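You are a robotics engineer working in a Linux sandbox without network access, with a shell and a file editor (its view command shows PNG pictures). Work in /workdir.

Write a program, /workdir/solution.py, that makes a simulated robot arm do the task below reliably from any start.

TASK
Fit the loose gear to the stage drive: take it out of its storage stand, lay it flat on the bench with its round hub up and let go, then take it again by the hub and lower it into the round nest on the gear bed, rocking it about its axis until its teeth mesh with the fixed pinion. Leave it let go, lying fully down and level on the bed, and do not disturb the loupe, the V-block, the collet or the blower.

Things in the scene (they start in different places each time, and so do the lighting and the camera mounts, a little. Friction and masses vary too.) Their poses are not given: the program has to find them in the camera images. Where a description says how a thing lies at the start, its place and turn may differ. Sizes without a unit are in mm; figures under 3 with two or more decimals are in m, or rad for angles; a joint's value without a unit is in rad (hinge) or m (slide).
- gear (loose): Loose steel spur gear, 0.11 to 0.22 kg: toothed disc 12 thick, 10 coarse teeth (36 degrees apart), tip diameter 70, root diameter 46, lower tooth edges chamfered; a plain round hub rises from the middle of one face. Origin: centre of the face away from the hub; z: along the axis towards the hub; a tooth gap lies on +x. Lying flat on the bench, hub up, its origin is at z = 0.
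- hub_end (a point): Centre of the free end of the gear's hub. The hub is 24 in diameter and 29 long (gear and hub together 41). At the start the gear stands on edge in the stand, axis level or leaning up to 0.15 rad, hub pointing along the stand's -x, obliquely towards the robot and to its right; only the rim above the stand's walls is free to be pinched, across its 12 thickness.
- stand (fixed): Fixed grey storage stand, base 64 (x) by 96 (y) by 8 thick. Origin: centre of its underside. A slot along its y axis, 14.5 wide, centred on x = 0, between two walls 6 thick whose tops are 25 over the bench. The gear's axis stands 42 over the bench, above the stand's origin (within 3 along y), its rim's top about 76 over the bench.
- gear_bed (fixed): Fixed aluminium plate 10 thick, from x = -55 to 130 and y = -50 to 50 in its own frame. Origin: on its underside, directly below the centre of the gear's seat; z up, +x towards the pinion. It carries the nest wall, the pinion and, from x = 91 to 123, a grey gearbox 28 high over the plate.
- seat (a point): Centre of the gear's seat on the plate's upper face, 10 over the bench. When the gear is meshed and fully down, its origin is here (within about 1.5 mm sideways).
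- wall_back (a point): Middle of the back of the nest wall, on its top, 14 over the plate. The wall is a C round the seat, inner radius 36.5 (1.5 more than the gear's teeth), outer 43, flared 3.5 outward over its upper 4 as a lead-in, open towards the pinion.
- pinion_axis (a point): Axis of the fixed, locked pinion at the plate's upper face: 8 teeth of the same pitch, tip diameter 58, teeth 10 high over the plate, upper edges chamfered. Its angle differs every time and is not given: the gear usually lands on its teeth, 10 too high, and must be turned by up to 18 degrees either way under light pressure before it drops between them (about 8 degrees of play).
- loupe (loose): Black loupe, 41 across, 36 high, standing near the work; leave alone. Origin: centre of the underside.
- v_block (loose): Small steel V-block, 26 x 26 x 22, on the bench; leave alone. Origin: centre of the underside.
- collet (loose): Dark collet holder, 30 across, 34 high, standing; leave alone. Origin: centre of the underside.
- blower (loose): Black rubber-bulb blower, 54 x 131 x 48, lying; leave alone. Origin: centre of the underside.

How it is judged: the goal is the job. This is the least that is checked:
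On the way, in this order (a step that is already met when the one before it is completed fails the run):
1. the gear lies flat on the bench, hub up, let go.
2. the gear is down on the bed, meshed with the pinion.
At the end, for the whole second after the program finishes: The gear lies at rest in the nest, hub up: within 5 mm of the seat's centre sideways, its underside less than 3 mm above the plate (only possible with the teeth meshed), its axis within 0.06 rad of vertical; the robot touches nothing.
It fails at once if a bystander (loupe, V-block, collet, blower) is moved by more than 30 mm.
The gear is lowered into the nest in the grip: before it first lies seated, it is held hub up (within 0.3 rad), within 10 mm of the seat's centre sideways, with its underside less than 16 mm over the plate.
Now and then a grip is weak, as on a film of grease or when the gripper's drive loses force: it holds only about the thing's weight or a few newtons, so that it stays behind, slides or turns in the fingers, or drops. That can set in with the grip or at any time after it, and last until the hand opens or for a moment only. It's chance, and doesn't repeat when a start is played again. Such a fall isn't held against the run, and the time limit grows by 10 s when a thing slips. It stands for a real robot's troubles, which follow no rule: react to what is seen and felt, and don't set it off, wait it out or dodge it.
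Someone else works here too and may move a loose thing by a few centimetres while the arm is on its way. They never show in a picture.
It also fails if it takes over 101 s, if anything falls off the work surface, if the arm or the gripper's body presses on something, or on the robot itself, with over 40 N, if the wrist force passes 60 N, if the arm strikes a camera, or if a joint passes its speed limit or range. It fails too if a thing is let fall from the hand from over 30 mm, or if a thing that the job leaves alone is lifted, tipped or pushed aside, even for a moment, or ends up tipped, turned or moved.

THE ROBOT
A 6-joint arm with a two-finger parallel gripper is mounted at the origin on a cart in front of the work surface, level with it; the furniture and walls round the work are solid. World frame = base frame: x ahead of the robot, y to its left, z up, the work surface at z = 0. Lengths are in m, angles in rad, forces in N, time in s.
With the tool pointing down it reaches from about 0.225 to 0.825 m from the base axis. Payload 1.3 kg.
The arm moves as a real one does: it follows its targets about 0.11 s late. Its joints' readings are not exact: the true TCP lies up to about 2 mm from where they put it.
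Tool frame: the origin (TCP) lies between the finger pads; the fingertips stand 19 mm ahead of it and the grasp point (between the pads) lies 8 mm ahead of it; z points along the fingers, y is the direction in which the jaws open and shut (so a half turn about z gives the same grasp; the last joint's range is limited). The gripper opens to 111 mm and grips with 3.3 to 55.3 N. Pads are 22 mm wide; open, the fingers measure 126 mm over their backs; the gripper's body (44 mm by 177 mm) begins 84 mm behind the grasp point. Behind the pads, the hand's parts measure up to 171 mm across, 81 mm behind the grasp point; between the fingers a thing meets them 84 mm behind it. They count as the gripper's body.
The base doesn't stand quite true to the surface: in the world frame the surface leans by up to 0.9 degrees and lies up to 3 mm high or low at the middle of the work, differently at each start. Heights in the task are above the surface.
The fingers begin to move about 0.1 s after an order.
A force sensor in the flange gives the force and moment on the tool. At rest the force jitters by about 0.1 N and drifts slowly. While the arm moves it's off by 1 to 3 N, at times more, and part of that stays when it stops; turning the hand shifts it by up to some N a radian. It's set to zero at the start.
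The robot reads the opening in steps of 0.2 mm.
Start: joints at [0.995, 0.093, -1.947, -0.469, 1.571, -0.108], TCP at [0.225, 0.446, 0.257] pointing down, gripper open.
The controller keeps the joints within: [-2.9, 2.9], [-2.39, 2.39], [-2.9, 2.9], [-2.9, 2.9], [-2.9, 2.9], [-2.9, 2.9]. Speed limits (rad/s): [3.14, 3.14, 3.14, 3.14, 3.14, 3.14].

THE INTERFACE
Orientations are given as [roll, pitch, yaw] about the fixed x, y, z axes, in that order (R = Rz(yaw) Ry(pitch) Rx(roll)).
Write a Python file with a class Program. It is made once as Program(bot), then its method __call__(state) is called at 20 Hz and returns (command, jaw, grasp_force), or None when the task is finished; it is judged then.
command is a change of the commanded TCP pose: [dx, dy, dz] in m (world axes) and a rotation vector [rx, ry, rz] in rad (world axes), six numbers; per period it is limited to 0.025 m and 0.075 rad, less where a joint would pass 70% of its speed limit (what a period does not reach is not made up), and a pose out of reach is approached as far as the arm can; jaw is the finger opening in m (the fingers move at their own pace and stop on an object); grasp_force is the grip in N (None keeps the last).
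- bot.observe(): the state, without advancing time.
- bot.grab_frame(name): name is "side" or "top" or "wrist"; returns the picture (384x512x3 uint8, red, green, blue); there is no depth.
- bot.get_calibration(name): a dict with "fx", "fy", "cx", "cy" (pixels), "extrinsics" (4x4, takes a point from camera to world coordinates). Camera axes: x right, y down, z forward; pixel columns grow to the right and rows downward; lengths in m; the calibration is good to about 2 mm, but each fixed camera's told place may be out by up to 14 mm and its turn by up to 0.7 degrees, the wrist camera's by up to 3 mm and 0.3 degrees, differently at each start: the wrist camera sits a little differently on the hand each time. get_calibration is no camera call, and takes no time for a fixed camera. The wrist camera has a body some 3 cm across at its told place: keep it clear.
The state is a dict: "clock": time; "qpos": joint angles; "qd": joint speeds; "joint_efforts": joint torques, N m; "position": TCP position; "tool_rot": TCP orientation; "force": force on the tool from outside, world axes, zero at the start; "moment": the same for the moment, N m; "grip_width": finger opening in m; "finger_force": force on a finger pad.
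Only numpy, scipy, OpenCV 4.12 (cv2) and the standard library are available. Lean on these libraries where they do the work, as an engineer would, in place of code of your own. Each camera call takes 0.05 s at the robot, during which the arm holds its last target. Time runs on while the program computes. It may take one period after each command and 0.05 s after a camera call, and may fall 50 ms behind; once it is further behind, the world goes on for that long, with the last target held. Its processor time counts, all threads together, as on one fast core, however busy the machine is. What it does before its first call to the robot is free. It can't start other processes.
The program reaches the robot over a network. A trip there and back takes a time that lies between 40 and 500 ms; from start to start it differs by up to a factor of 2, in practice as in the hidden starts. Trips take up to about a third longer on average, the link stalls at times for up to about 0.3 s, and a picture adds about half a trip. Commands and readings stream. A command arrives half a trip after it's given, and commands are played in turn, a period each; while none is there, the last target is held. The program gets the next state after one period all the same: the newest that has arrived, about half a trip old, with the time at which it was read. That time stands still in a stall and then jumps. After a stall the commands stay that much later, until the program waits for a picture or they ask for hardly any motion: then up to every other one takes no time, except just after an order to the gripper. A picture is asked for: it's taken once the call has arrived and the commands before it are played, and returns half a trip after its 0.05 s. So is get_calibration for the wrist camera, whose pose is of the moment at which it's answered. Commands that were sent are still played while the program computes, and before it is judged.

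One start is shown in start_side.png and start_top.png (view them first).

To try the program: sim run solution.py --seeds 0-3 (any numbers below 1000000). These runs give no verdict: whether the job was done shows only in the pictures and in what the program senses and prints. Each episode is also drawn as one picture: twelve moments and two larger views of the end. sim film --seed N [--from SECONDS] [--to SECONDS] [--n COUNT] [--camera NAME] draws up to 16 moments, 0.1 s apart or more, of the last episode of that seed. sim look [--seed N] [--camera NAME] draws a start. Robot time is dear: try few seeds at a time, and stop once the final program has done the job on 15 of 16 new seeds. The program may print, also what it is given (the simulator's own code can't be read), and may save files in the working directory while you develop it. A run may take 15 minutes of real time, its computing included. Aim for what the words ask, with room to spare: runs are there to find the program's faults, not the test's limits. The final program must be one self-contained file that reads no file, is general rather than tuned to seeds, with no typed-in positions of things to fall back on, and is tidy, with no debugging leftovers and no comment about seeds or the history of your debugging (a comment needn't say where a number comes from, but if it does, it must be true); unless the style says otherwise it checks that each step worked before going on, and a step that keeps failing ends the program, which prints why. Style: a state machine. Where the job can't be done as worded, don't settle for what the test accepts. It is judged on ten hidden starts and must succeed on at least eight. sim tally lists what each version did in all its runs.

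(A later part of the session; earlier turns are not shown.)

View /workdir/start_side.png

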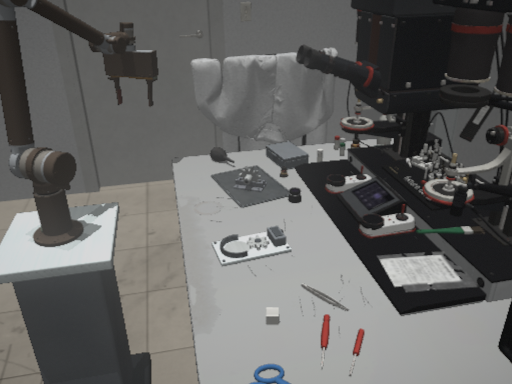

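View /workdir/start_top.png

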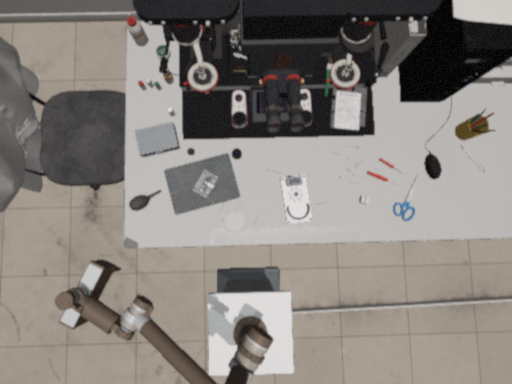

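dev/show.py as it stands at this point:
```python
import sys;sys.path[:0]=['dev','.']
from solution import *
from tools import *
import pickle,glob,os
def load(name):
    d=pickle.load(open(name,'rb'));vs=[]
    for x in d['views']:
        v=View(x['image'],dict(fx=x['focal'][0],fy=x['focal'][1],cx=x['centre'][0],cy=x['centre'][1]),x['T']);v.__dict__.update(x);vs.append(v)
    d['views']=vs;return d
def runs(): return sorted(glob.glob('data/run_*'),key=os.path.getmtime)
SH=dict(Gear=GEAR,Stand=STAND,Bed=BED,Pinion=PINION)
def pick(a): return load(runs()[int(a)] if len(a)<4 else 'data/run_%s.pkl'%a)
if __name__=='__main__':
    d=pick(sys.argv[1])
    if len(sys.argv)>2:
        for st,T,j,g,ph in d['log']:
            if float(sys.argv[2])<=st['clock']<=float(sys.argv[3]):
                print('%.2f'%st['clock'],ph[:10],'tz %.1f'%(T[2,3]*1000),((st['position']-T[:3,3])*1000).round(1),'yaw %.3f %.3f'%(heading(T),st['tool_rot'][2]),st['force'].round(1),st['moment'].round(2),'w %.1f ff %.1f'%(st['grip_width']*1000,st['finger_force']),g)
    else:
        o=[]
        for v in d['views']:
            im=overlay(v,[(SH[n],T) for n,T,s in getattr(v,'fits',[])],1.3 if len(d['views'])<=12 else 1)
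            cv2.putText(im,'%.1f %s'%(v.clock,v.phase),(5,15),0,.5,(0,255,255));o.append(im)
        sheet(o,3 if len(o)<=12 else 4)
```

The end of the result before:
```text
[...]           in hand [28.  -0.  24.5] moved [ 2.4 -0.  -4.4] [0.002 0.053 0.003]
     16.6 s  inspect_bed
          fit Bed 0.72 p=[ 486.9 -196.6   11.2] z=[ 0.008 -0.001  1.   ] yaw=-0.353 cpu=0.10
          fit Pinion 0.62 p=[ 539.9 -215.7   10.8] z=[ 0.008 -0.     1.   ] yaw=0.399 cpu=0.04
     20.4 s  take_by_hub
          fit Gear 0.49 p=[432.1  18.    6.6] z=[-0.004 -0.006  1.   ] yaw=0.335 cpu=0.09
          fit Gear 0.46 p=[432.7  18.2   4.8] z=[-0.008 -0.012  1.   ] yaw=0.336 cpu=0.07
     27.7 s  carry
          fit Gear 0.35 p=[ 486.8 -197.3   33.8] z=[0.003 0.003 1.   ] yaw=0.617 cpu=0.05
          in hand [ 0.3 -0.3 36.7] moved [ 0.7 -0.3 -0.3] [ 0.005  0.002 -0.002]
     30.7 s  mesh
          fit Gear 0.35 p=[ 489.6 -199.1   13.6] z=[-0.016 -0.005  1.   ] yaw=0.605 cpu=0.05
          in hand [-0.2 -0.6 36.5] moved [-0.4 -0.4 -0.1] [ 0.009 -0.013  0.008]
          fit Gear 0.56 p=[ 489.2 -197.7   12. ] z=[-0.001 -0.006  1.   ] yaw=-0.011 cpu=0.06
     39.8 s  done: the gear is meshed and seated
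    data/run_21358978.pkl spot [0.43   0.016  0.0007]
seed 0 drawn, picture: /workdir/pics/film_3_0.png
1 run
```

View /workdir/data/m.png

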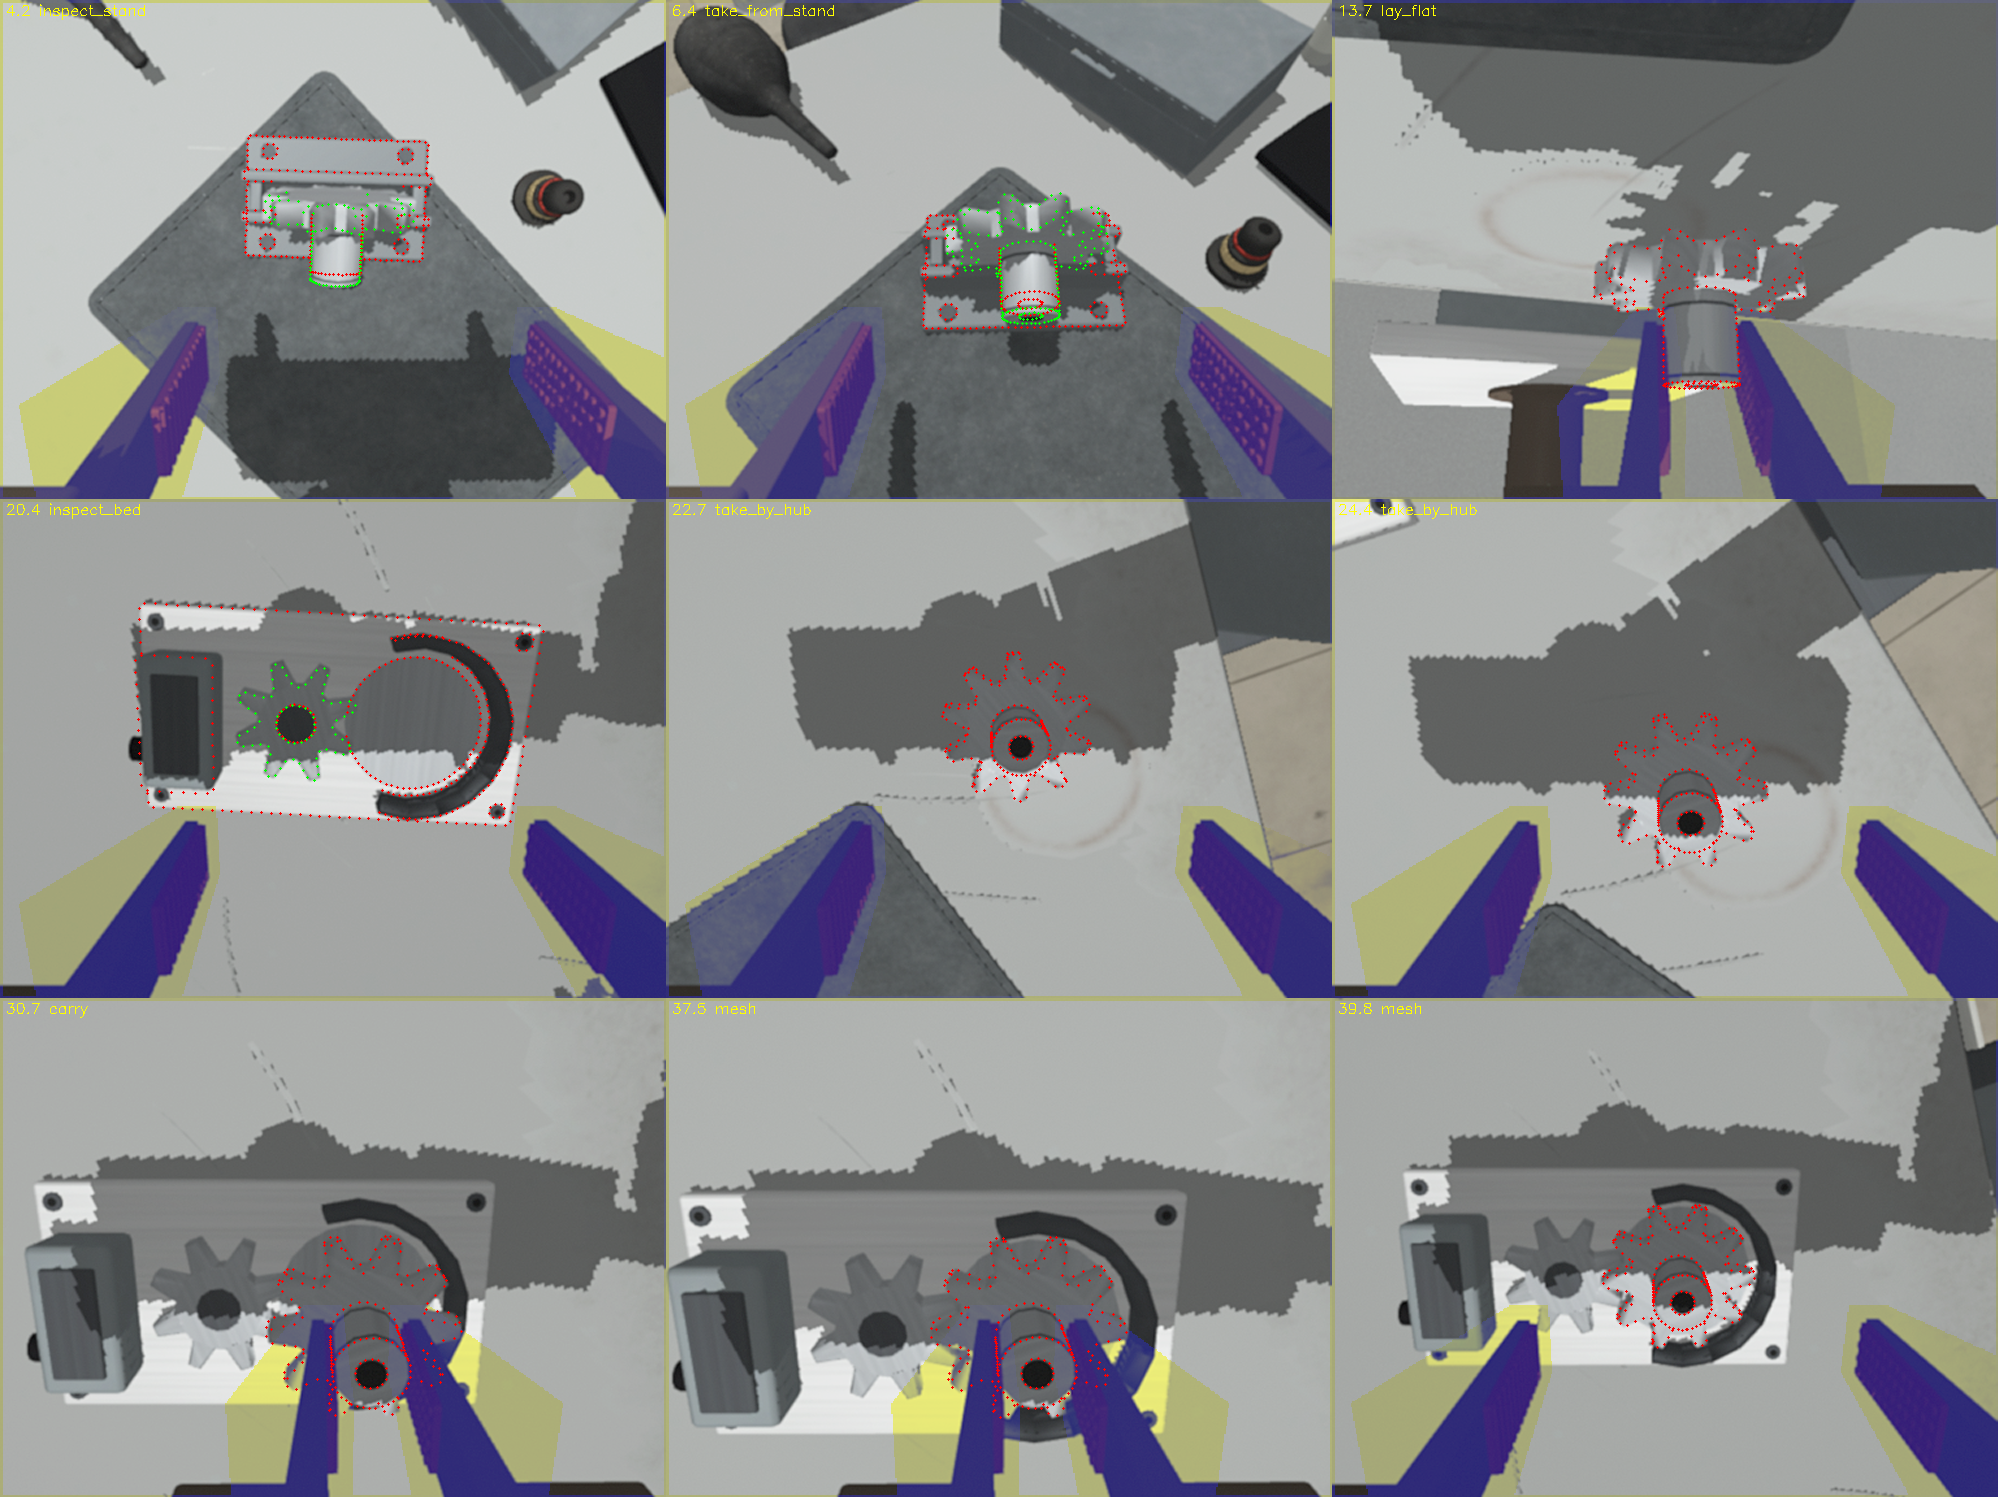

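```bash
cd /workdir; python3 dev/show.py -1 7.5 10.2 | awk 'NR%2';echo; python3 dev/show.py -1 13.7 16.2;echo; python3 dev/show.py -1 25.5 27.5| awk 'NR%2'; echo; python3 dev/show.py -1 31 38.6 | awk 'NR%2'
cat > dev/z.py <<'E'
import sys;sys.path[:0]=['dev','.']
from show import *
d=pick('-1');o=[]
for i in (1,2,4,5,6,8):
    v=d['views'][i];T=v.fits[-1][1];u,w=v.project(apply(T,[0,0,.015]))
    c=cv2.getRectSubPix(v.image[...,::-1].copy(),(190,190),(float(u),float(w)))
    c=cv2.resize(c,None,fx=3.4,fy=3.4,interpolation=cv2.INTER_CUBIC).astype(float)
    o.append(np.clip((np.log(c+1)-np.log(50))*190,0,255).astype('u1') if i>2 else c.astype('u1'))
sheet(o,3)
v=d['views'][5];print(v.image[130:175:4,230:300:6].mean(2).round(), v.image[140,200],v.image[190,250],v.image[140:160,150:170].std((0,1)))
E
python3 dev/z.py
```

View /workdir/data/m.png

```text
7.55 take_from_ tz 44.0 [-5.1 -6.4  7.2] yaw 1.022 1.018 [-0.2 -1.3  4.7] [-0.28  0.23 -0.  ] w 64.0 ff 0.0 8.0
7.65 take_from_ tz 44.0 [-2.7 -3.1  3.5] yaw 1.022 1.020 [-0.7 -1.7  4.6] [-0.28  0.23 -0.01] w 64.0 ff 0.0 8.0
7.74 take_from_ tz 44.0 [-1.2 -1.   1.1] yaw 1.022 1.021 [-0.6 -1.2  4.6] [-0.28  0.23  0.  ] w 64.0 ff 0.0 8.0
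7.85 take_from_ tz 44.0 [-0.4 -0.1  0.1] yaw 1.022 1.022 [-0.4 -1.5  4.7] [-0.28  0.24  0.01] w 64.0 ff 0.0 8.0
7.96 take_from_ tz 44.0 [-0.2  0.   0.1] yaw 1.022 1.022 [-0.5 -1.6  4.7] [-0.28  0.22  0.01] w 64.0 ff 0.0 8.0
8.05 take_from_ tz 44.0 [-0.1  0.   0.1] yaw 1.022 1.022 [-0.4 -1.4  4.6] [-0.29  0.22  0.  ] w 64.0 ff 0.0 8.0
8.14 take_from_ tz 44.0 [-0.1 -0.   0.1] yaw 1.022 1.022 [-0.4 -1.5  4.9] [-0.29  0.23  0.01] w 64.0 ff 0.0 8.0
8.25 take_from_ tz 44.0 [-0.1 -0.   0.1] yaw 1.022 1.022 [-0.4 -1.6  5. ] [-0.28  0.23  0.01] w 64.0 ff 0.0 8.0
8.36 take_from_ tz 44.0 [-0.2  0.   0.1] yaw 1.022 1.022 [-0.5 -1.7  4.8] [-0.29  0.24 -0.01] w 64.0 ff 0.0 8.0
8.44 take_from_ tz 44.0 [-0.1 -0.   0.1] yaw 1.022 1.022 [-0.7 -1.4  4.8] [-0.3   0.22 -0.01] w 64.0 ff 0.0 8.0
8.52 take_from_ tz 44.0 [-0.1  0.   0.1] yaw 1.022 1.022 [-0.6 -1.6  4.7] [-0.28  0.23  0.01] w 60.6 ff 0.0 8.0
8.65 take_from_ tz 44.0 [-0.1  0.   0.1] yaw 1.022 1.022 [-0.4 -1.7  4.7] [-0.29  0.23  0.  ] w 41.6 ff 0.0 8.0
8.73 take_from_ tz 44.0 [-0.1  0.   0.1] yaw 1.022 1.022 [-0.3 -1.6  4.8] [-0.29  0.23 -0.  ] w 28.5 ff 0.0 8.0
8.84 take_from_ tz 44.0 [-0.  -0.1  0.1] yaw 1.022 1.029 [-0.3 -1.6  4.8] [-0.28  0.19 -0.04] w 23.6 ff 8.0 8.0
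8.95 take_from_ tz 44.0 [-0.  -0.1  0.1] yaw 1.022 1.029 [-0.6 -1.6  5. ] [-0.29  0.16 -0.04] w 23.6 ff 8.0 50.0
9.05 take_from_ tz 44.0 [-0.  -0.1  0.1] yaw 1.022 1.029 [-0.4 -1.7  4.8] [-0.29  0.19 -0.02] w 23.6 ff 8.0 50.0
9.16 take_from_ tz 44.0 [-0.  -0.1  0.1] yaw 1.022 1.029 [-0.3 -1.6  4.9] [-0.3   0.18 -0.04] w 23.6 ff 8.0 50.0
9.23 take_from_ tz 44.0 [-0.  -0.1  0.1] yaw 1.022 1.029 [-0.3 -1.6  4.8] [-0.29  0.17 -0.05] w 23.0 ff 50.0 50.0
9.34 take_from_ tz 44.0 [-0.  -0.1  0.1] yaw 1.022 1.029 [-0.1 -1.5  4.8] [-0.29  0.18 -0.06] w 23.0 ff 50.0 50.0
9.44 take_from_ tz 44.4 [-0.  -0.1 -0.4] yaw 1.022 1.029 [-0.3 -1.5  5.1] [-0.29  0.18 -0.04] w 23.0 ff 50.0 50.0
9.56 take_from_ tz 47.7 [-0.  -0.1 -3.6] yaw 1.022 1.029 [-0.1 -1.4  4.9] [-0.28  0.17 -0.03] w 23.0 ff 50.0 50.0
9.65 take_from_ tz 53.4 [ 0.  -0.1 -9.3] yaw 1.022 1.029 [-0.2 -1.7  5. ] [-0.3   0.18 -0.05] w 23.0 ff 50.0 50.0
9.76 take_from_ tz 60.6 [ -0.   -0.1 -16.5] yaw 1.022 1.029 [-0.2 -1.7  4.9] [-0.29  0.16 -0.05] w 23.0 ff 50.0 50.0
9.84 take_from_ tz 68.5 [ -0.   -0.1 -24.4] yaw 1.022 1.028 [-0.1 -1.7  5. ] [-0.28  0.17 -0.06] w 23.0 ff 50.0 50.0
9.94 take_from_ tz 76.1 [  0.   -0.1 -31.9] yaw 1.022 1.023 [ 0.6 -0.4  3.4] [-0.28  0.16 -0.03] w 23.0 ff 50.0 50.0
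10.05 take_from_ tz 82.7 [ -0.2  -0.4 -34.6] yaw 1.022 1.019 [-0.7 -0.9  1.6] [-0.64  0.44  0.  ] w 23.0 ff 50.0 50.0
10.15 take_from_ tz 87.3 [ -0.   -0.3 -30.6] yaw 1.022 1.020 [-0.2 -0.8  1.7] [-0.59  0.4  -0.02] w 23.0 ff 50.0 50.0

13.77 lay_flat tz 53.8 [0.9 0.4 5. ] yaw 0.338 0.337 [ 1.3 -3.6 -7.4] [ 0.16 -0.88  0.08] w 23.0 ff 50.0 50.0
13.81 lay_flat tz 49.7 [1.7 0.7 9.1] yaw 0.338 0.337 [ 1.2 -3.7 -7.5] [ 0.17 -0.89  0.07] w 23.0 ff 50.0 50.0
13.85 lay_flat tz 46.2 [ 2.4  1.  12.6] yaw 0.339 0.337 [ 1.4 -3.7 -7.6] [ 0.17 -0.88  0.09] w 23.0 ff 50.0 50.0
13.90 lay_flat tz 44.7 [ 2.7  1.1 14. ] yaw 0.339 0.337 [ 1.3 -3.7 -7.4] [ 0.15 -0.89  0.08] w 23.0 ff 50.0 50.0
13.98 lay_flat tz 44.7 [ 2.7  1.1 14.1] yaw 0.339 0.337 [ 1.4 -3.7 -7.4] [ 0.16 -0.88  0.09] w 23.0 ff 50.0 50.0
14.04 lay_flat tz 44.7 [ 2.8  1.1 13.8] yaw 0.339 0.337 [ 1.3 -3.3 -6.9] [ 0.14 -0.85  0.08] w 23.0 ff 50.0 50.0
14.08 lay_flat tz 44.7 [ 2.6  0.9 12.7] yaw 0.339 0.338 [ 1.9 -3.4 -5.8] [ 0.14 -0.87  0.08] w 23.0 ff 50.0 50.0
14.12 lay_flat tz 44.7 [ 1.6  0.6 11. ] yaw 0.339 0.338 [ 2.5 -3.8 -6.2] [ 0.15 -0.89  0.1 ] w 23.0 ff 50.0 50.0
14.17 lay_flat tz 44.7 [-1.   0.3  7. ] yaw 0.339 0.340 [ 1.  -3.3 -6.8] [ 0.15 -0.88  0.09] w 23.0 ff 50.0 50.0
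14.24 lay_flat tz 44.7 [-3.  -0.2  1.4] yaw 0.339 0.342 [ 0.8 -3.8 -8.6] [ 0.19 -0.95  0.08] w 23.0 ff 50.0 50.0
14.29 lay_flat tz 44.7 [-2.9 -0.6 -0.5] yaw 0.339 0.341 [ 1.2 -3.7 -8.5] [ 0.19 -0.97  0.1 ] w 23.0 ff 50.0 50.0
14.34 lay_flat tz 44.7 [-2.3 -0.6 -0.9] yaw 0.339 0.340 [ 1.  -3.9 -8. ] [ 0.18 -0.96  0.11] w 23.0 ff 50.0 50.0
14.36 lay_flat tz 44.7 [-2.  -0.6 -0.9] yaw 0.339 0.340 [ 1.1 -3.9 -8.1] [ 0.19 -0.94  0.09] w 23.0 ff 50.0 50.0
14.38 lay_flat tz 44.7 [-1.7 -0.6 -0.9] yaw 0.339 0.340 [ 1.3 -4.  -7.6] [ 0.17 -0.95  0.1 ] w 23.0 ff 50.0 50.0
14.43 lay_flat tz 44.7 [-1.  -0.7 -0.5] yaw 0.339 0.338 [ 1.3 -4.  -7.9] [ 0.16 -0.93  0.11] w 23.0 ff 50.0 50.0
14.54 lay_flat tz 44.7 [-0.5 -0.6 -0.2] yaw 0.339 0.338 [ 1.1 -4.  -7.8] [ 0.18 -0.93  0.09] w 23.0 ff 50.0 50.0
14.57 lay_flat tz 44.7 [-0.5 -0.6 -0.2] yaw 0.339 0.338 [ 1.1 -4.1 -7.6] [ 0.17 -0.92  0.1 ] w 23.0 ff 50.0 50.0
14.62 lay_flat tz 44.7 [-0.4 -0.7 -0.2] yaw 0.339 0.338 [ 1.2 -4.2 -7.8] [ 0.17 -0.93  0.11] w 23.0 ff 50.0 50.0
14.68 lay_flat tz 44.7 [-0.3 -0.6 -0.1] yaw 0.339 0.338 [ 1.2 -3.9 -8. ] [ 0.16 -0.93  0.1 ] w 23.0 ff 50.0 50.0
14.73 lay_flat tz 44.2 [-0.3 -0.7  0.4] yaw 0.339 0.338 [ 1.2 -3.9 -7.9] [ 0.18 -0.94  0.1 ] w 23.0 ff 50.0 50.0
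14.78 lay_flat tz 43.7 [-0.2 -0.7  0.9] yaw 0.339 0.337 [ 1.1 -4.  -7.9] [ 0.16 -0.92  0.11] w 23.0 ff 50.0 50.0
14.83 lay_flat tz 43.2 [-0.2 -0.6  1.5] yaw 0.339 0.337 [ 1.  -3.9 -8. ] [ 0.18 -0.94  0.1 ] w 23.0 ff 50.0 50.0
14.88 lay_flat tz 42.7 [-0.2 -0.6  2. ] yaw 0.339 0.337 [ 1.1 -4.  -8.1] [ 0.17 -0.92  0.1 ] w 23.0 ff 50.0 50.0
14.93 lay_flat tz 42.2 [-0.2 -0.7  2.5] yaw 0.339 0.337 [ 1.4 -4.1 -8.1] [ 0.17 -0.93  0.1 ] w 23.0 ff 50.0 50.0
14.97 lay_flat tz 41.7 [-0.2 -0.7  3. ] yaw 0.339 0.337 [ 1.2 -3.9 -8. ] [ 0.15 -0.94  0.1 ] w 23.0 ff 50.0 50.0
15.00 lay_flat tz 41.2 [-0.2 -0.6  3.5] yaw 0.339 0.337 [ 1.1 -3.9 -8. ] [ 0.17 -0.94  0.11] w 23.0 ff 50.0 50.0
15.05 lay_flat tz 40.7 [-0.2 -0.6  4. ] yaw 0.339 0.337 [ 1.2 -4.2 -7.8] [ 0.17 -0.94  0.11] w 23.0 ff 50.0 50.0
15.09 lay_flat tz 40.2 [-0.2 -0.5  4.5] yaw 0.339 0.338 [ 1.  -3.8 -7.8] [ 0.16 -0.92  0.11] w 23.0 ff 50.0 50.0
15.13 lay_flat tz 39.7 [-0.1 -0.3  4.9] yaw 0.339 0.338 [ 0.9 -3.8 -7.6] [ 0.18 -0.91  0.09] w 23.0 ff 50.0 50.0
15.18 lay_flat tz 39.2 [-0.4 -0.2  4.9] yaw 0.339 0.339 [ 1.1 -3.6 -7.8] [ 0.17 -0.93  0.1 ] w 23.0 ff 50.0 50.0
15.28 lay_flat tz 38.7 [-0.2 -0.1  4.6] yaw 0.339 0.340 [ 1.2 -4.  -7.1] [ 0.13 -0.77  0.09] w 23.0 ff 50.0 50.0
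15.32 lay_flat tz 38.2 [-0.  -0.1  4.9] yaw 0.339 0.347 [ 0.8 -4.  -6.1] [ 0.09 -0.62  0.09] w 23.0 ff 50.0 50.0
15.37 lay_flat tz 37.7 [ 0.2 -0.1  5.2] yaw 0.339 0.357 [ 0.9 -3.7 -4.7] [-0.   -0.31  0.04] w 23.0 ff 50.0 50.0
15.40 lay_flat tz 42.8 [ 0.3 -0.   0. ] yaw 0.339 0.355 [ 0.7 -3.6 -3.4] [-0.04 -0.12  0.03] w 23.0 ff 50.0 50.0
15.45 lay_flat tz 42.8 [ 0.4  0.  -0.2] yaw 0.339 0.356 [ 0.8 -3.2 -1.4] [-0.13  0.23 -0.04] w 23.0 ff 50.0 50.0
15.53 lay_flat tz 42.8 [ 0.6  0.1 -0.3] yaw 0.339 0.354 [-0.3 -3.2  2.3] [-0.26  0.91 -0.07] w 23.0 ff 50.0 8.0
15.57 lay_flat tz 42.8 [ 0.6  0.1 -0.3] yaw 0.339 0.354 [-0.4 -3.1  4.3] [-0.33  1.22 -0.11] w 23.0 ff 50.0 8.0
15.62 lay_flat tz 42.8 [ 0.6  0.1 -0.4] yaw 0.339 0.354 [-0.7 -3.1  6.4] [-0.41  1.56 -0.17] w 23.0 ff 50.0 8.0
15.69 lay_flat tz 42.8 [ 0.6  0.1 -0.4] yaw 0.339 0.354 [-1.5 -2.9  8.9] [-0.53  2.01 -0.23] w 23.0 ff 50.0 8.0
15.74 lay_flat tz 42.8 [ 0.6  0.1 -0.4] yaw 0.339 0.354 [-1.6 -2.8 10.2] [-0.61  2.22 -0.25] w 23.0 ff 50.0 8.0
15.79 lay_flat tz 42.8 [ 0.9  0.1 -0.9] yaw 0.339 0.354 [ 0.1 -2.1  8.8] [-0.47  1.78 -0.2 ] w 23.6 ff 8.0 8.0
15.82 lay_flat tz 42.8 [ 0.9  0.1 -0.8] yaw 0.339 0.352 [-1.1 -3.1  3.8] [-0.31  0.98 -0.09] w 23.6 ff 8.0 8.0
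15.84 lay_flat tz 42.8 [ 0.9  0.1 -0.8] yaw 0.339 0.353 [-0.3 -2.3  7.2] [-0.43  1.49 -0.16] w 23.6 ff 8.0 8.0
15.89 lay_flat tz 42.8 [ 1.4  0.2 -2. ] yaw 0.339 0.348 [ 2.8 -3.3 -6.1] [ 0.1  -0.68  0.09] w 26.3 ff 0.0 8.0
15.97 lay_flat tz 42.8 [ 1.1 -0.1 -1.7] yaw 0.339 0.346 [ 1.9 -3.6 -5.6] [ 0.04 -0.62  0.12] w 37.2 ff 0.0 8.0
16.04 lay_flat tz 42.8 [ 0.1  0.1 -1.6] yaw 0.339 0.345 [ 0.5 -4.4 -5.3] [ 0.04 -0.54  0.1 ] w 47.5 ff 0.0 8.0
16.09 lay_flat tz 42.8 [-0.1  0.2 -2. ] yaw 0.339 0.345 [ 1.1 -3.7 -6.3] [ 0.09 -0.66  0.09] w 55.3 ff 0.0 8.0
16.11 lay_flat tz 42.8 [-0.1  0.2 -1.6] yaw 0.339 0.344 [ 0.1 -3.7 -5.5] [ 0.08 -0.55  0.04] w 57.8 ff 0.0 8.0
16.16 lay_flat tz 42.8 [ 1.   0.1 -1.4] yaw 0.339 0.342 [ 2.8 -3.6 -5.5] [ 0.07 -0.67  0.11] w 61.8 ff 0.0 8.0

25.50 take_by_hu tz 41.8 [-0.3  0.5  0.1] yaw -2.204 -2.204 [ -3.9 -13.4  -0.2] [-0.48  0.16 -0.12] w 64.0 ff 0.0 8.0
25.62 take_by_hu tz 41.8 [-0.1  0.4  0.1] yaw -2.204 -2.204 [ -3.8 -13.7  -0.2] [-0.49  0.15 -0.11] w 64.0 ff 0.0 8.0
25.71 take_by_hu tz 41.8 [-0.1  0.4  0.1] yaw -2.204 -2.204 [ -4.2 -13.6  -0.1] [-0.48  0.15 -0.11] w 64.0 ff 0.0 8.0
25.78 take_by_hu tz 41.8 [-0.1  0.4  0.1] yaw -2.204 -2.203 [ -3.8 -13.4   0.1] [-0.49  0.14 -0.11] w 64.0 ff 0.0 8.0
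25.78 take_by_hu tz 41.8 [-0.1  0.4  0.1] yaw -2.204 -2.203 [ -3.8 -13.4   0.1] [-0.49  0.14 -0.11] w 64.0 ff 0.0 8.0
26.01 take_by_hu tz 41.8 [-0.   0.3  0.1] yaw -2.204 -2.204 [ -4.1 -13.6   0.1] [-0.47  0.14 -0.11] w 64.0 ff 0.0 8.0
26.08 take_by_hu tz 41.8 [-0.   0.   0.1] yaw -2.204 -2.204 [ -4.1 -13.5   0.1] [-0.48  0.15 -0.11] w 64.0 ff 0.0 8.0
26.22 take_by_hu tz 41.8 [-0.1 -0.1  0.1] yaw -2.204 -2.204 [ -4.1 -13.5  -0.1] [-0.47  0.14 -0.11] w 61.4 ff 0.0 8.0
26.27 take_by_hu tz 41.8 [-0.  -0.1  0.1] yaw -2.204 -2.204 [ -4.  -13.7  -0. ] [-0.48  0.16 -0.1 ] w 55.3 ff 0.0 8.0
26.41 take_by_hu tz 41.8 [-0.  -0.1  0.1] yaw -2.204 -2.204 [ -4.  -13.6  -0.2] [-0.49  0.16 -0.12] w 33.7 ff 0.0 8.0
26.52 take_by_hu tz 41.8 [-0.1 -0.1  0.1] yaw -2.204 -2.204 [ -4.3 -13.5   0.2] [-0.48  0.21 -0.1 ] w 23.8 ff 8.0 8.0
26.58 take_by_hu tz 41.8 [-0.  -0.1  0.1] yaw -2.204 -2.204 [ -4.3 -13.6   0.1] [-0.47  0.21 -0.1 ] w 23.8 ff 8.0 8.0
26.71 take_by_hu tz 41.8 [-0.  -0.1  0.1] yaw -2.204 -2.204 [ -4.  -13.7  -0.1] [-0.46  0.2  -0.11] w 23.8 ff 8.0 50.0
26.80 take_by_hu tz 41.8 [-0.  -0.1  0.1] yaw -2.204 -2.204 [ -4.2 -13.8  -0. ] [-0.46  0.19 -0.12] w 23.8 ff 8.0 50.0
26.92 take_by_hu tz 41.8 [-0.  -0.1  0.1] yaw -2.204 -2.204 [ -4.5 -13.7   0.6] [-0.46  0.3  -0.11] w 23.2 ff 50.0 50.0
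26.92 take_by_hu tz 41.8 [-0.  -0.1  0.1] yaw -2.204 -2.204 [ -4.5 -13.7   0.6] [-0.46  0.3  -0.11] w 23.2 ff 50.0 50.0
26.92 take_by_hu tz 41.8 [-0.  -0.1  0.1] yaw -2.204 -2.204 [ -4.5 -13.7   0.6] [-0.46  0.3  -0.11] w 23.2 ff 50.0 50.0
27.22 take_by_hu tz 46.6 [-0.  -0.1 -4.7] yaw -2.204 -2.204 [ -4.4 -13.7   0.3] [-0.44  0.27 -0.1 ] w 23.0 ff 50.0 50.0
27.31 take_by_hu tz 58.4 [ -0.   -0.1 -16.4] yaw -2.204 -2.204 [ -4.4 -13.7   0.3] [-0.46  0.24 -0.1 ] w 23.0 ff 50.0 50.0
27.42 take_by_hu tz 73.1 [ -0.   -0.1 -31.1] yaw -2.204 -2.204 [ -4.3 -13.6   0.5] [-0.46  0.26 -0.11] w 23.0 ff 50.0 50.0
27.50 take_by_hu tz 86.8 [ -0.1  -0.1 -44.8] yaw -2.204 -2.204 [ -4.2 -13.5   0.3] [-0.46  0.25 -0.09] w 23.0 ff 50.0 50.0

31.03 mesh tz 63.9 [-0.3 -0.7  5.9] yaw -1.926 -1.924 [ -2.1 -14.1  -2.3] [-0.47  0.08 -0.13] w 23.0 ff 50.0 50.0
31.13 mesh tz 63.9 [-0.4 -0.6  3.9] yaw -1.926 -1.925 [ -2.1 -14.1  -2.1] [-0.46  0.08 -0.12] w 23.0 ff 50.0 50.0
31.23 mesh tz 63.9 [-0.6 -0.5  1.2] yaw -1.926 -1.926 [ -1.5 -13.5  -2.8] [-0.48  0.06 -0.11] w 23.0 ff 50.0 50.0
31.33 mesh tz 63.9 [-0.5 -0.5  0. ] yaw -1.926 -1.927 [ -1.8 -13.9  -2.3] [-0.48  0.06 -0.11] w 23.0 ff 50.0 50.0
31.44 mesh tz 63.9 [-0.4 -0.4 -0.1] yaw -1.926 -1.927 [ -1.9 -14.   -2.3] [-0.47  0.07 -0.12] w 23.0 ff 50.0 50.0
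31.53 mesh tz 63.5 [-0.4 -0.5  0.4] yaw -1.926 -1.927 [ -1.8 -14.   -2.3] [-0.49  0.06 -0.11] w 23.0 ff 50.0 50.0
31.64 mesh tz 62.7 [-0.4 -0.4  1.2] yaw -1.926 -1.927 [ -2.1 -13.9  -2.4] [-0.48  0.06 -0.12] w 23.0 ff 50.0 50.0
31.74 mesh tz 61.9 [-0.4 -0.4  2. ] yaw -1.926 -1.927 [ -2.  -13.9  -2.4] [-0.47  0.07 -0.11] w 23.0 ff 50.0 50.0
31.82 mesh tz 61.1 [-0.4 -0.4  2.8] yaw -1.926 -1.927 [ -1.8 -14.   -2.2] [-0.47  0.05 -0.11] w 23.0 ff 50.0 50.0
31.82 mesh tz 60.3 [-0.4 -0.4  3.6] yaw -1.926 -1.927 [ -1.8 -14.   -2.2] [-0.47  0.05 -0.11] w 23.0 ff 50.0 50.0
32.03 mesh tz 59.5 [-0.3 -0.4  3.2] yaw -1.926 -1.927 [ -1.9 -13.7  -2.1] [-0.46  0.06 -0.12] w 23.0 ff 50.0 50.0
32.11 mesh tz 58.7 [-0.5 -0.3  3.5] yaw -1.926 -1.927 [ -2.  -13.8  -2.5] [-0.47  0.08 -0.11] w 23.0 ff 50.0 50.0
32.22 mesh tz 57.9 [-0.3 -0.4  4.2] yaw -1.926 -1.927 [ -1.9 -13.9  -2.2] [-0.48  0.07 -0.12] w 23.0 ff 50.0 50.0
32.32 mesh tz 57.1 [-0.2 -0.4  4.3] yaw -1.926 -1.927 [ -1.9 -14.   -2.5] [-0.46  0.06 -0.11] w 23.0 ff 50.0 50.0
32.43 mesh tz 56.3 [-0.3 -0.4  4.2] yaw -1.926 -1.927 [ -2.1 -14.1  -2.4] [-0.48  0.08 -0.12] w 23.0 ff 50.0 50.0
32.53 mesh tz 55.5 [-0.5 -0.3  4. ] yaw -1.926 -1.927 [ -2.1 -14.   -2.6] [-0.48  0.07 -0.1 ] w 23.0 ff 50.0 50.0
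32.62 mesh tz 54.7 [-0.4 -0.3  4.1] yaw -1.926 -1.927 [ -2.1 -14.2  -2.3] [-0.48  0.07 -0.11] w 23.0 ff 50.0 50.0
32.73 mesh tz 53.9 [-0.4 -0.3  4.1] yaw -1.926 -1.927 [ -2.1 -14.1  -2.1] [-0.49  0.06 -0.11] w 23.0 ff 50.0 50.0
32.82 mesh tz 53.1 [-0.4 -0.4  4.2] yaw -1.926 -1.927 [ -2.2 -14.1  -1.9] [-0.48  0.07 -0.13] w 23.0 ff 50.0 50.0
32.92 mesh tz 52.3 [-0.3 -0.4  4.2] yaw -1.926 -1.927 [ -2.5 -14.1  -2. ] [-0.48  0.07 -0.11] w 23.0 ff 50.0 50.0
33.04 mesh tz 51.5 [-0.1 -0.   4.1] yaw -1.926 -1.926 [ -2.1 -14.   -2.1] [-0.48  0.05 -0.1 ] w 23.0 ff 50.0 50.0
33.13 mesh tz 50.7 [-0.1  0.   4.2] yaw -1.926 -1.926 [ -1.8 -13.9  -2.3] [-0.51  0.05 -0.1 ] w 23.0 ff 50.0 50.0
33.24 mesh tz 49.9 [-0.1  0.   4.1] yaw -1.926 -1.926 [ -1.6 -14.   -2.2] [-0.52  0.05 -0.11] w 23.0 ff 50.0 50.0
33.33 mesh tz 49.1 [-0.1  0.   4.3] yaw -1.926 -1.926 [ -1.6 -14.1  -2.1] [-0.51  0.02 -0.12] w 23.0 ff 50.0 50.0
33.41 mesh tz 48.3 [-0.1  0.   4.4] yaw -1.926 -1.926 [ -1.6 -14.1  -2.2] [-0.52  0.03 -0.11] w 23.0 ff 50.0 50.0
33.53 mesh tz 47.5 [-0.1  0.1  4.2] yaw -1.926 -1.926 [ -2.  -14.2  -2.1] [-0.52  0.05 -0.13] w 23.0 ff 50.0 50.0
33.63 mesh tz 46.7 [-0.1 -0.   4.2] yaw -1.926 -1.926 [ -2.3 -13.9  -1.4] [-0.49  0.1  -0.11] w 23.0 ff 50.0 50.0
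33.69 mesh tz 46.1 [ 0.3 -0.1  4.8] yaw -1.926 -1.926 [ -2.5 -13.7  -0.6] [-0.44  0.11 -0.1 ] w 23.0 ff 50.0 50.0
33.79 mesh tz 45.9 [ 0.6 -0.4  4.8] yaw -1.926 -1.926 [ -3.5 -13.8   2.1] [-0.38  0.3  -0.12] w 23.0 ff 50.0 50.0
33.91 mesh tz 45.9 [ 1.  -1.   4.6] yaw -1.926 -1.926 [ -4.5 -13.7   5.1] [-0.31  0.47 -0.12] w 23.0 ff 50.0 50.0
34.01 mesh tz 45.9 [ 1.3 -1.7  4.4] yaw -1.926 -1.927 [ -5.  -13.4   7.3] [-0.25  0.51 -0.14] w 23.0 ff 50.0 50.0
34.12 mesh tz 45.9 [ 1.8 -2.5  4.3] yaw -1.926 -1.929 [ -6.1 -12.5   9.9] [-0.09  0.71 -0.12] w 23.0 ff 50.0 50.0
34.22 mesh tz 45.9 [ 1.8 -2.6  4.3] yaw -1.926 -1.929 [ -7.7 -11.9  12.3] [ 0.01  1.03 -0.14] w 23.2 ff 50.0 50.0
34.33 mesh tz 45.9 [ 1.8 -2.6  4.3] yaw -1.926 -1.929 [ -7.9 -11.5  13.1] [ 0.06  1.14 -0.14] w 23.2 ff 50.0 50.0
34.39 mesh tz 45.9 [ 1.8 -2.6  4.3] yaw -1.926 -1.929 [ -8.  -11.6  13.3] [ 0.06  1.12 -0.14] w 23.2 ff 50.0 50.0
34.39 mesh tz 45.9 [ 1.8 -2.6  4.3] yaw -1.926 -1.929 [ -8.  -11.6  13.3] [ 0.06  1.12 -0.14] w 23.2 ff 50.0 50.0
34.58 mesh tz 45.9 [ 1.8 -2.6  4.3] yaw -1.926 -1.929 [ -7.8 -11.8  13. ] [ 0.07  1.15 -0.13] w 23.2 ff 50.0 50.0
34.67 mesh tz 45.9 [ 1.8 -2.6  4.3] yaw -1.926 -1.929 [ -7.7 -11.6  13.3] [ 0.08  1.12 -0.14] w 23.2 ff 50.0 50.0
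34.83 mesh tz 45.9 [ 1.8 -2.6  4.3] yaw -1.926 -1.929 [ -7.9 -11.6  13.2] [ 0.07  1.13 -0.14] w 23.2 ff 50.0 50.0
34.92 mesh tz 45.9 [ 1.8 -2.6  4.3] yaw -1.926 -1.929 [ -7.6 -11.7  13.2] [ 0.07  1.13 -0.14] w 23.2 ff 50.0 50.0
35.03 mesh tz 45.9 [ 1.8 -2.6  4.3] yaw -1.926 -1.929 [ -7.9 -11.6  13.1] [ 0.06  1.13 -0.13] w 23.2 ff 50.0 50.0
35.12 mesh tz 45.9 [ 1.8 -2.6  4.3] yaw -1.926 -1.929 [ -7.8 -11.7  13. ] [ 0.08  1.12 -0.13] w 23.2 ff 50.0 50.0
35.22 mesh tz 45.9 [ 1.8 -2.6  4.3] yaw -1.926 -1.929 [ -8.  -11.6  13. ] [ 0.07  1.13 -0.12] w 23.2 ff 50.0 50.0
35.33 mesh tz 45.9 [ 1.8 -2.6  4.3] yaw -1.926 -1.929 [ -8.  -11.6  13.2] [ 0.06  1.11 -0.14] w 23.2 ff 50.0 50.0
35.42 mesh tz 45.9 [ 1.8 -2.6  4.3] yaw -1.926 -1.929 [ -7.9 -11.6  13.1] [ 0.06  1.12 -0.12] w 23.2 ff 50.0 50.0
35.51 mesh tz 45.9 [ 1.8 -2.6  4.3] yaw -1.926 -1.929 [ -7.8 -11.6  13.1] [ 0.09  1.12 -0.13] w 23.2 ff 50.0 50.0
35.63 mesh tz 45.9 [ 1.8 -2.6  4.3] yaw -1.926 -1.929 [ -7.9 -11.8  13.2] [ 0.06  1.12 -0.14] w 23.2 ff 50.0 50.0
35.70 mesh tz 45.9 [ 1.8 -2.6  4.3] yaw -1.926 -1.929 [ -8.  -11.8  13.2] [ 0.06  1.11 -0.14] w 23.2 ff 50.0 50.0
35.84 mesh tz 45.9 [ 1.8 -2.6  4.3] yaw -1.926 -1.929 [ -7.8 -11.7  13.2] [ 0.06  1.15 -0.15] w 23.2 ff 50.0 50.0
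35.93 mesh tz 45.9 [ 1.8 -2.6  4.3] yaw -1.926 -1.929 [ -8.  -11.6  13.1] [ 0.07  1.14 -0.15] w 23.2 ff 50.0 50.0
36.04 mesh tz 45.9 [ 1.8 -2.6  4.3] yaw -1.926 -1.929 [ -7.9 -11.7  13.2] [ 0.06  1.13 -0.13] w 23.2 ff 50.0 50.0
36.07 mesh tz 45.9 [ 1.8 -2.6  4.3] yaw -1.926 -1.929 [ -7.7 -11.6  13.1] [ 0.06  1.14 -0.14] w 23.2 ff 50.0 50.0
36.23 mesh tz 45.9 [ 1.8 -2.6  4.2] yaw -1.926 -1.929 [ -7.8 -11.6  13.3] [ 0.06  1.14 -0.13] w 23.2 ff 50.0 50.0
36.29 mesh tz 45.9 [ 1.8 -2.6  4.3] yaw -1.926 -1.929 [ -7.8 -11.7  13.1] [ 0.06  1.13 -0.13] w 23.2 ff 50.0 50.0
36.43 mesh tz 45.9 [ 1.8 -2.6  4.3] yaw -1.926 -1.929 [ -7.8 -11.7  13.2] [ 0.07  1.14 -0.14] w 23.2 ff 50.0 50.0
36.51 mesh tz 45.9 [ 1.8 -2.6  4.3] yaw -1.926 -1.929 [ -7.9 -11.8  13.2] [ 0.06  1.14 -0.14] w 23.2 ff 50.0 50.0
36.59 mesh tz 45.9 [ 1.8 -2.6  4.3] yaw -1.926 -1.929 [ -7.8 -11.6  13.4] [ 0.05  1.14 -0.12] w 23.2 ff 50.0 50.0
36.72 mesh tz 45.9 [ 1.8 -2.6  4.3] yaw -1.926 -1.929 [ -7.9 -11.7  13.2] [ 0.06  1.12 -0.13] w 23.2 ff 50.0 50.0
36.79 mesh tz 45.9 [ 1.8 -2.6  4.3] yaw -1.926 -1.929 [ -7.8 -11.6  13.2] [ 0.05  1.13 -0.14] w 23.2 ff 50.0 50.0
36.93 mesh tz 45.9 [ 1.8 -2.6  4.3] yaw -1.926 -1.929 [ -7.9 -11.4  12.9] [ 0.06  1.14 -0.13] w 23.2 ff 50.0 50.0
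37.03 mesh tz 45.9 [ 1.8 -2.6  4.3] yaw -1.926 -1.929 [ -7.8 -11.7  13. ] [ 0.08  1.12 -0.13] w 23.2 ff 50.0 50.0
37.12 mesh tz 45.9 [ 1.8 -2.6  4.3] yaw -1.926 -1.929 [ -7.8 -11.6  13. ] [ 0.07  1.12 -0.15] w 23.2 ff 50.0 8.0
37.63 mesh tz 45.9 [ 1.8 -2.6  4.3] yaw -1.926 -1.929 [ -7.7 -11.8  13.3] [ 0.07  1.13 -0.13] w 23.2 ff 50.0 8.0
37.72 mesh tz 45.9 [ 1.8 -2.6  4.3] yaw -1.926 -1.929 [ -7.9 -11.7  13.1] [ 0.06  1.1  -0.14] w 23.2 ff 50.0 8.0
37.79 mesh tz 45.9 [ 1.8 -2.6  4.1] yaw -1.926 -1.930 [ -7.4 -11.   14.4] [ 0.07  1.22 -0.16] w 23.8 ff 7.9 8.0
37.91 mesh tz 45.9 [ 1.3 -1.9  2.9] yaw -1.926 -1.929 [ -1.3 -14.8   1.6] [-0.52  0.   -0.1 ] w 25.7 ff 0.0 8.0
38.03 mesh tz 45.9 [-0.3 -1.2  0.3] yaw -1.926 -1.930 [ -1.9 -14.    0.4] [-0.51  0.05 -0.1 ] w 42.2 ff 0.0 8.0
38.13 mesh tz 45.9 [ 0.   0.6 -0.3] yaw -1.926 -1.928 [ -2.6 -14.3  -0.4] [-0.51  0.08 -0.11] w 57.8 ff 0.0 8.0
38.24 mesh tz 57.8 [ -0.1   0.6 -12.3] yaw -1.926 -1.927 [ -1.9 -14.9  -0.1] [-0.52  0.07 -0.1 ] w 63.4 ff 0.0 8.0
38.27 mesh tz 82.3 [ -0.1   0.5 -36.7] yaw -1.926 -1.927 [ -1.9 -14.3  -0.4] [-0.52  0.09 -0.11] w 63.6 ff 0.0 8.0
38.39 mesh tz 102.6 [ -0.2   0.8 -57.2] yaw -1.926 -1.927 [ -1.7 -14.3  -0.3] [-0.51  0.07 -0.1 ] w 64.0 ff 0.0 8.0
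38.52 mesh tz 105.9 [ -1.2   1.3 -61.3] yaw -1.926 -1.926 [ -1.1 -14.5   0. ] [-0.53  0.   -0.11] w 64.0 ff 0.0 8.0
[[77. 76. 77. 77. 76. 76. 78. 77. 76. 77. 77. 78.]
 [77. 77. 78. 77. 76. 77. 76. 78. 78. 78. 76. 79.]
 [76. 76. 77. 76. 77. 77. 78. 77. 76. 79. 75. 78.]
 [77. 77. 77. 76. 77. 76. 77. 77. 77. 78. 77. 77.]
 [77. 76. 78. 78. 76. 77. 76. 77. 78. 78. 75. 78.]
 [74. 72. 75. 76. 77. 78. 78. 76. 78. 76. 76. 76.]
 [77. 78. 77. 77. 78. 77. 77. 77. 78. 78. 78. 78.]
 [77. 77. 77. 76. 77. 76. 78. 76. 77. 77. 77. 76.]
 [77. 76. 78. 76. 76. 77. 76. 77. 79. 78. 75. 76.]
 [78. 77. 77. 75. 75. 78. 78. 78. 77. 76. 77. 77.]
 [77. 77. 76. 72. 80. 76. 78. 77. 77. 80. 79. 73.]
 [78. 77. 77. 74. 83. 82. 77. 77. 77. 83. 80. 76.]] [76 78 76] [80 82 83] [0.7802 0.7986 0.8257]
```

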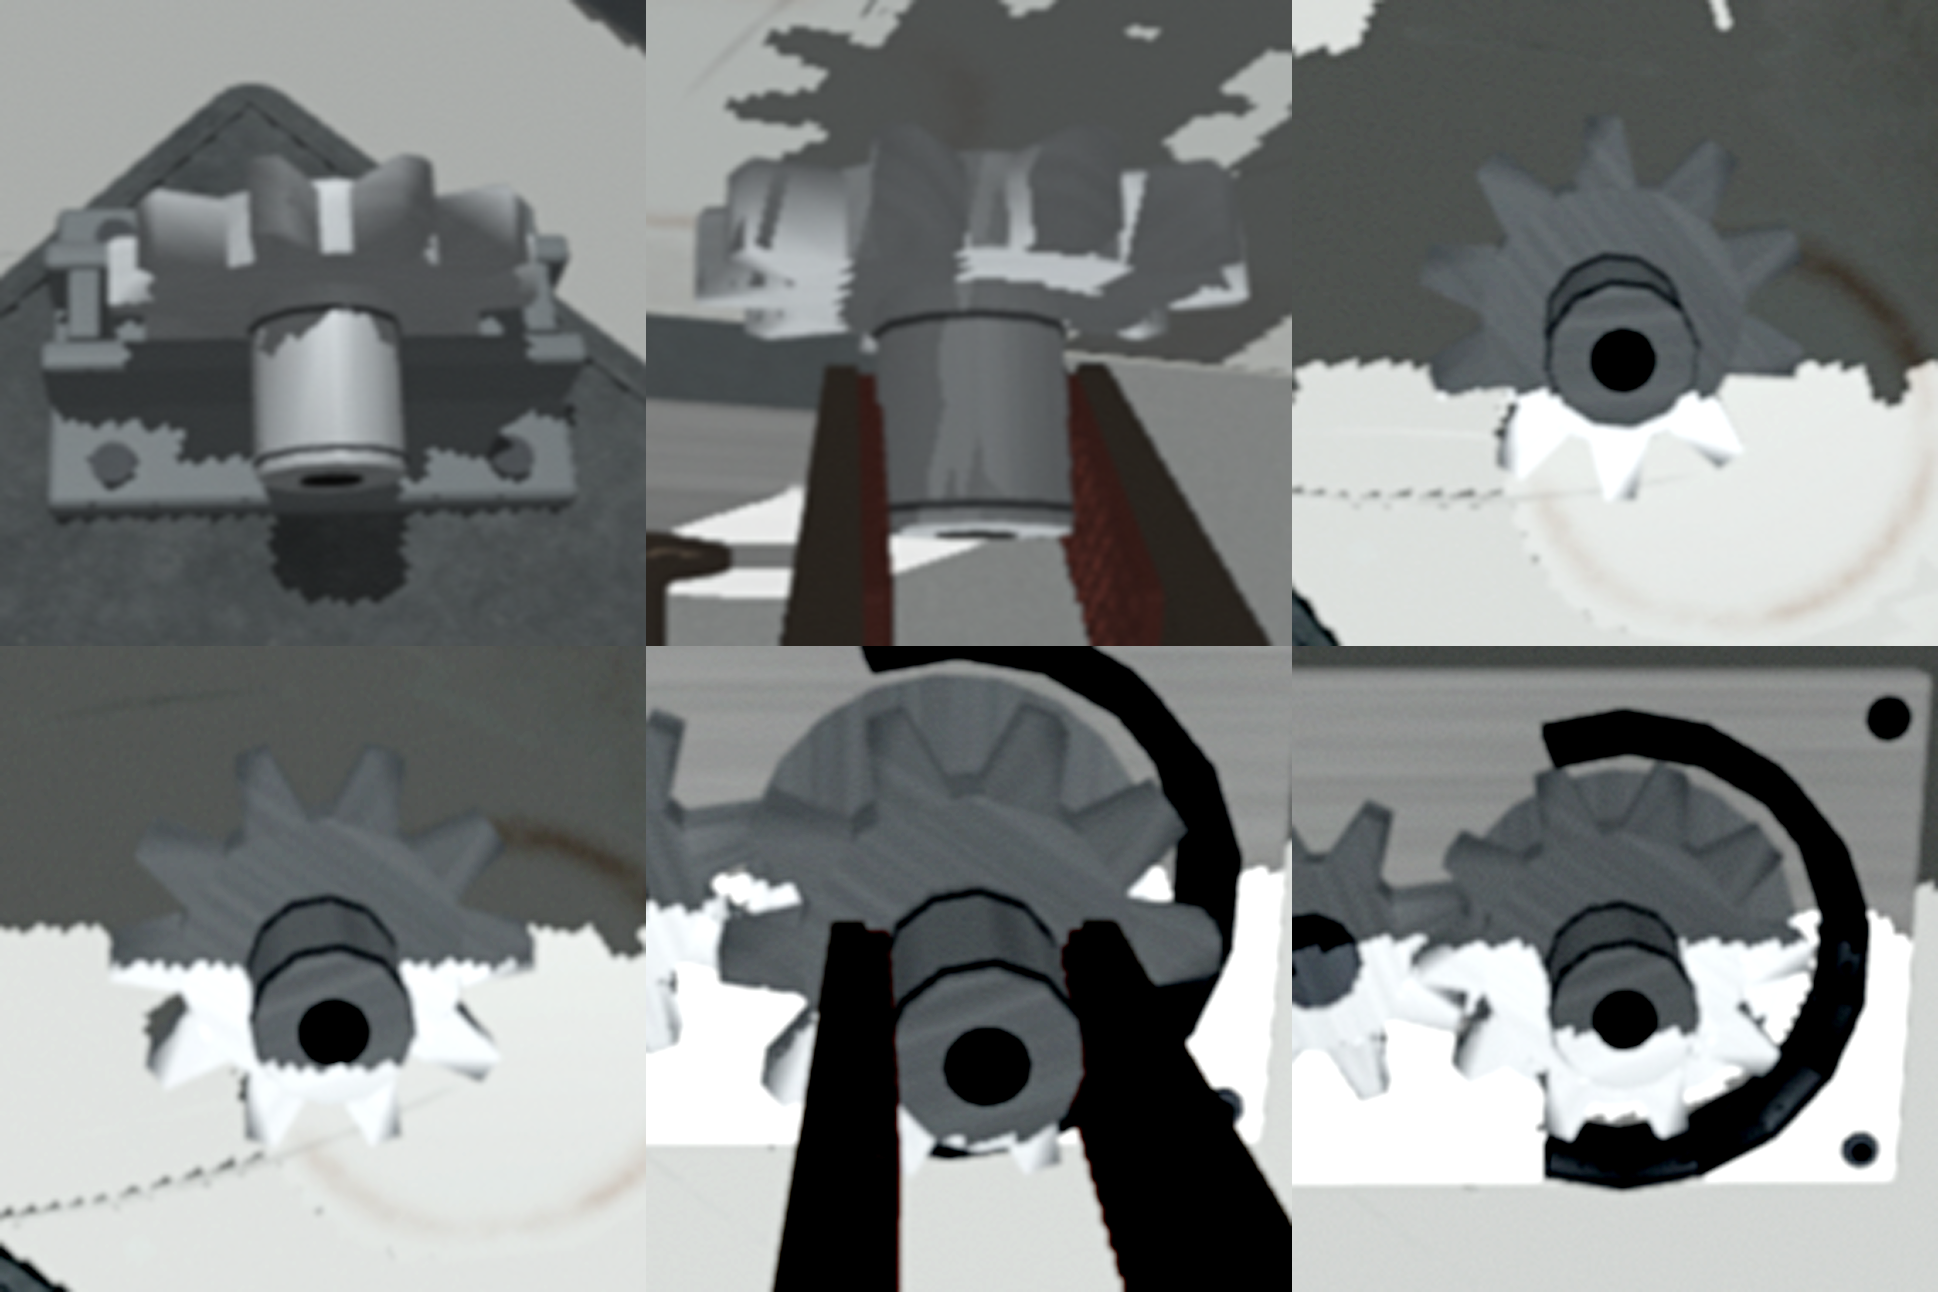

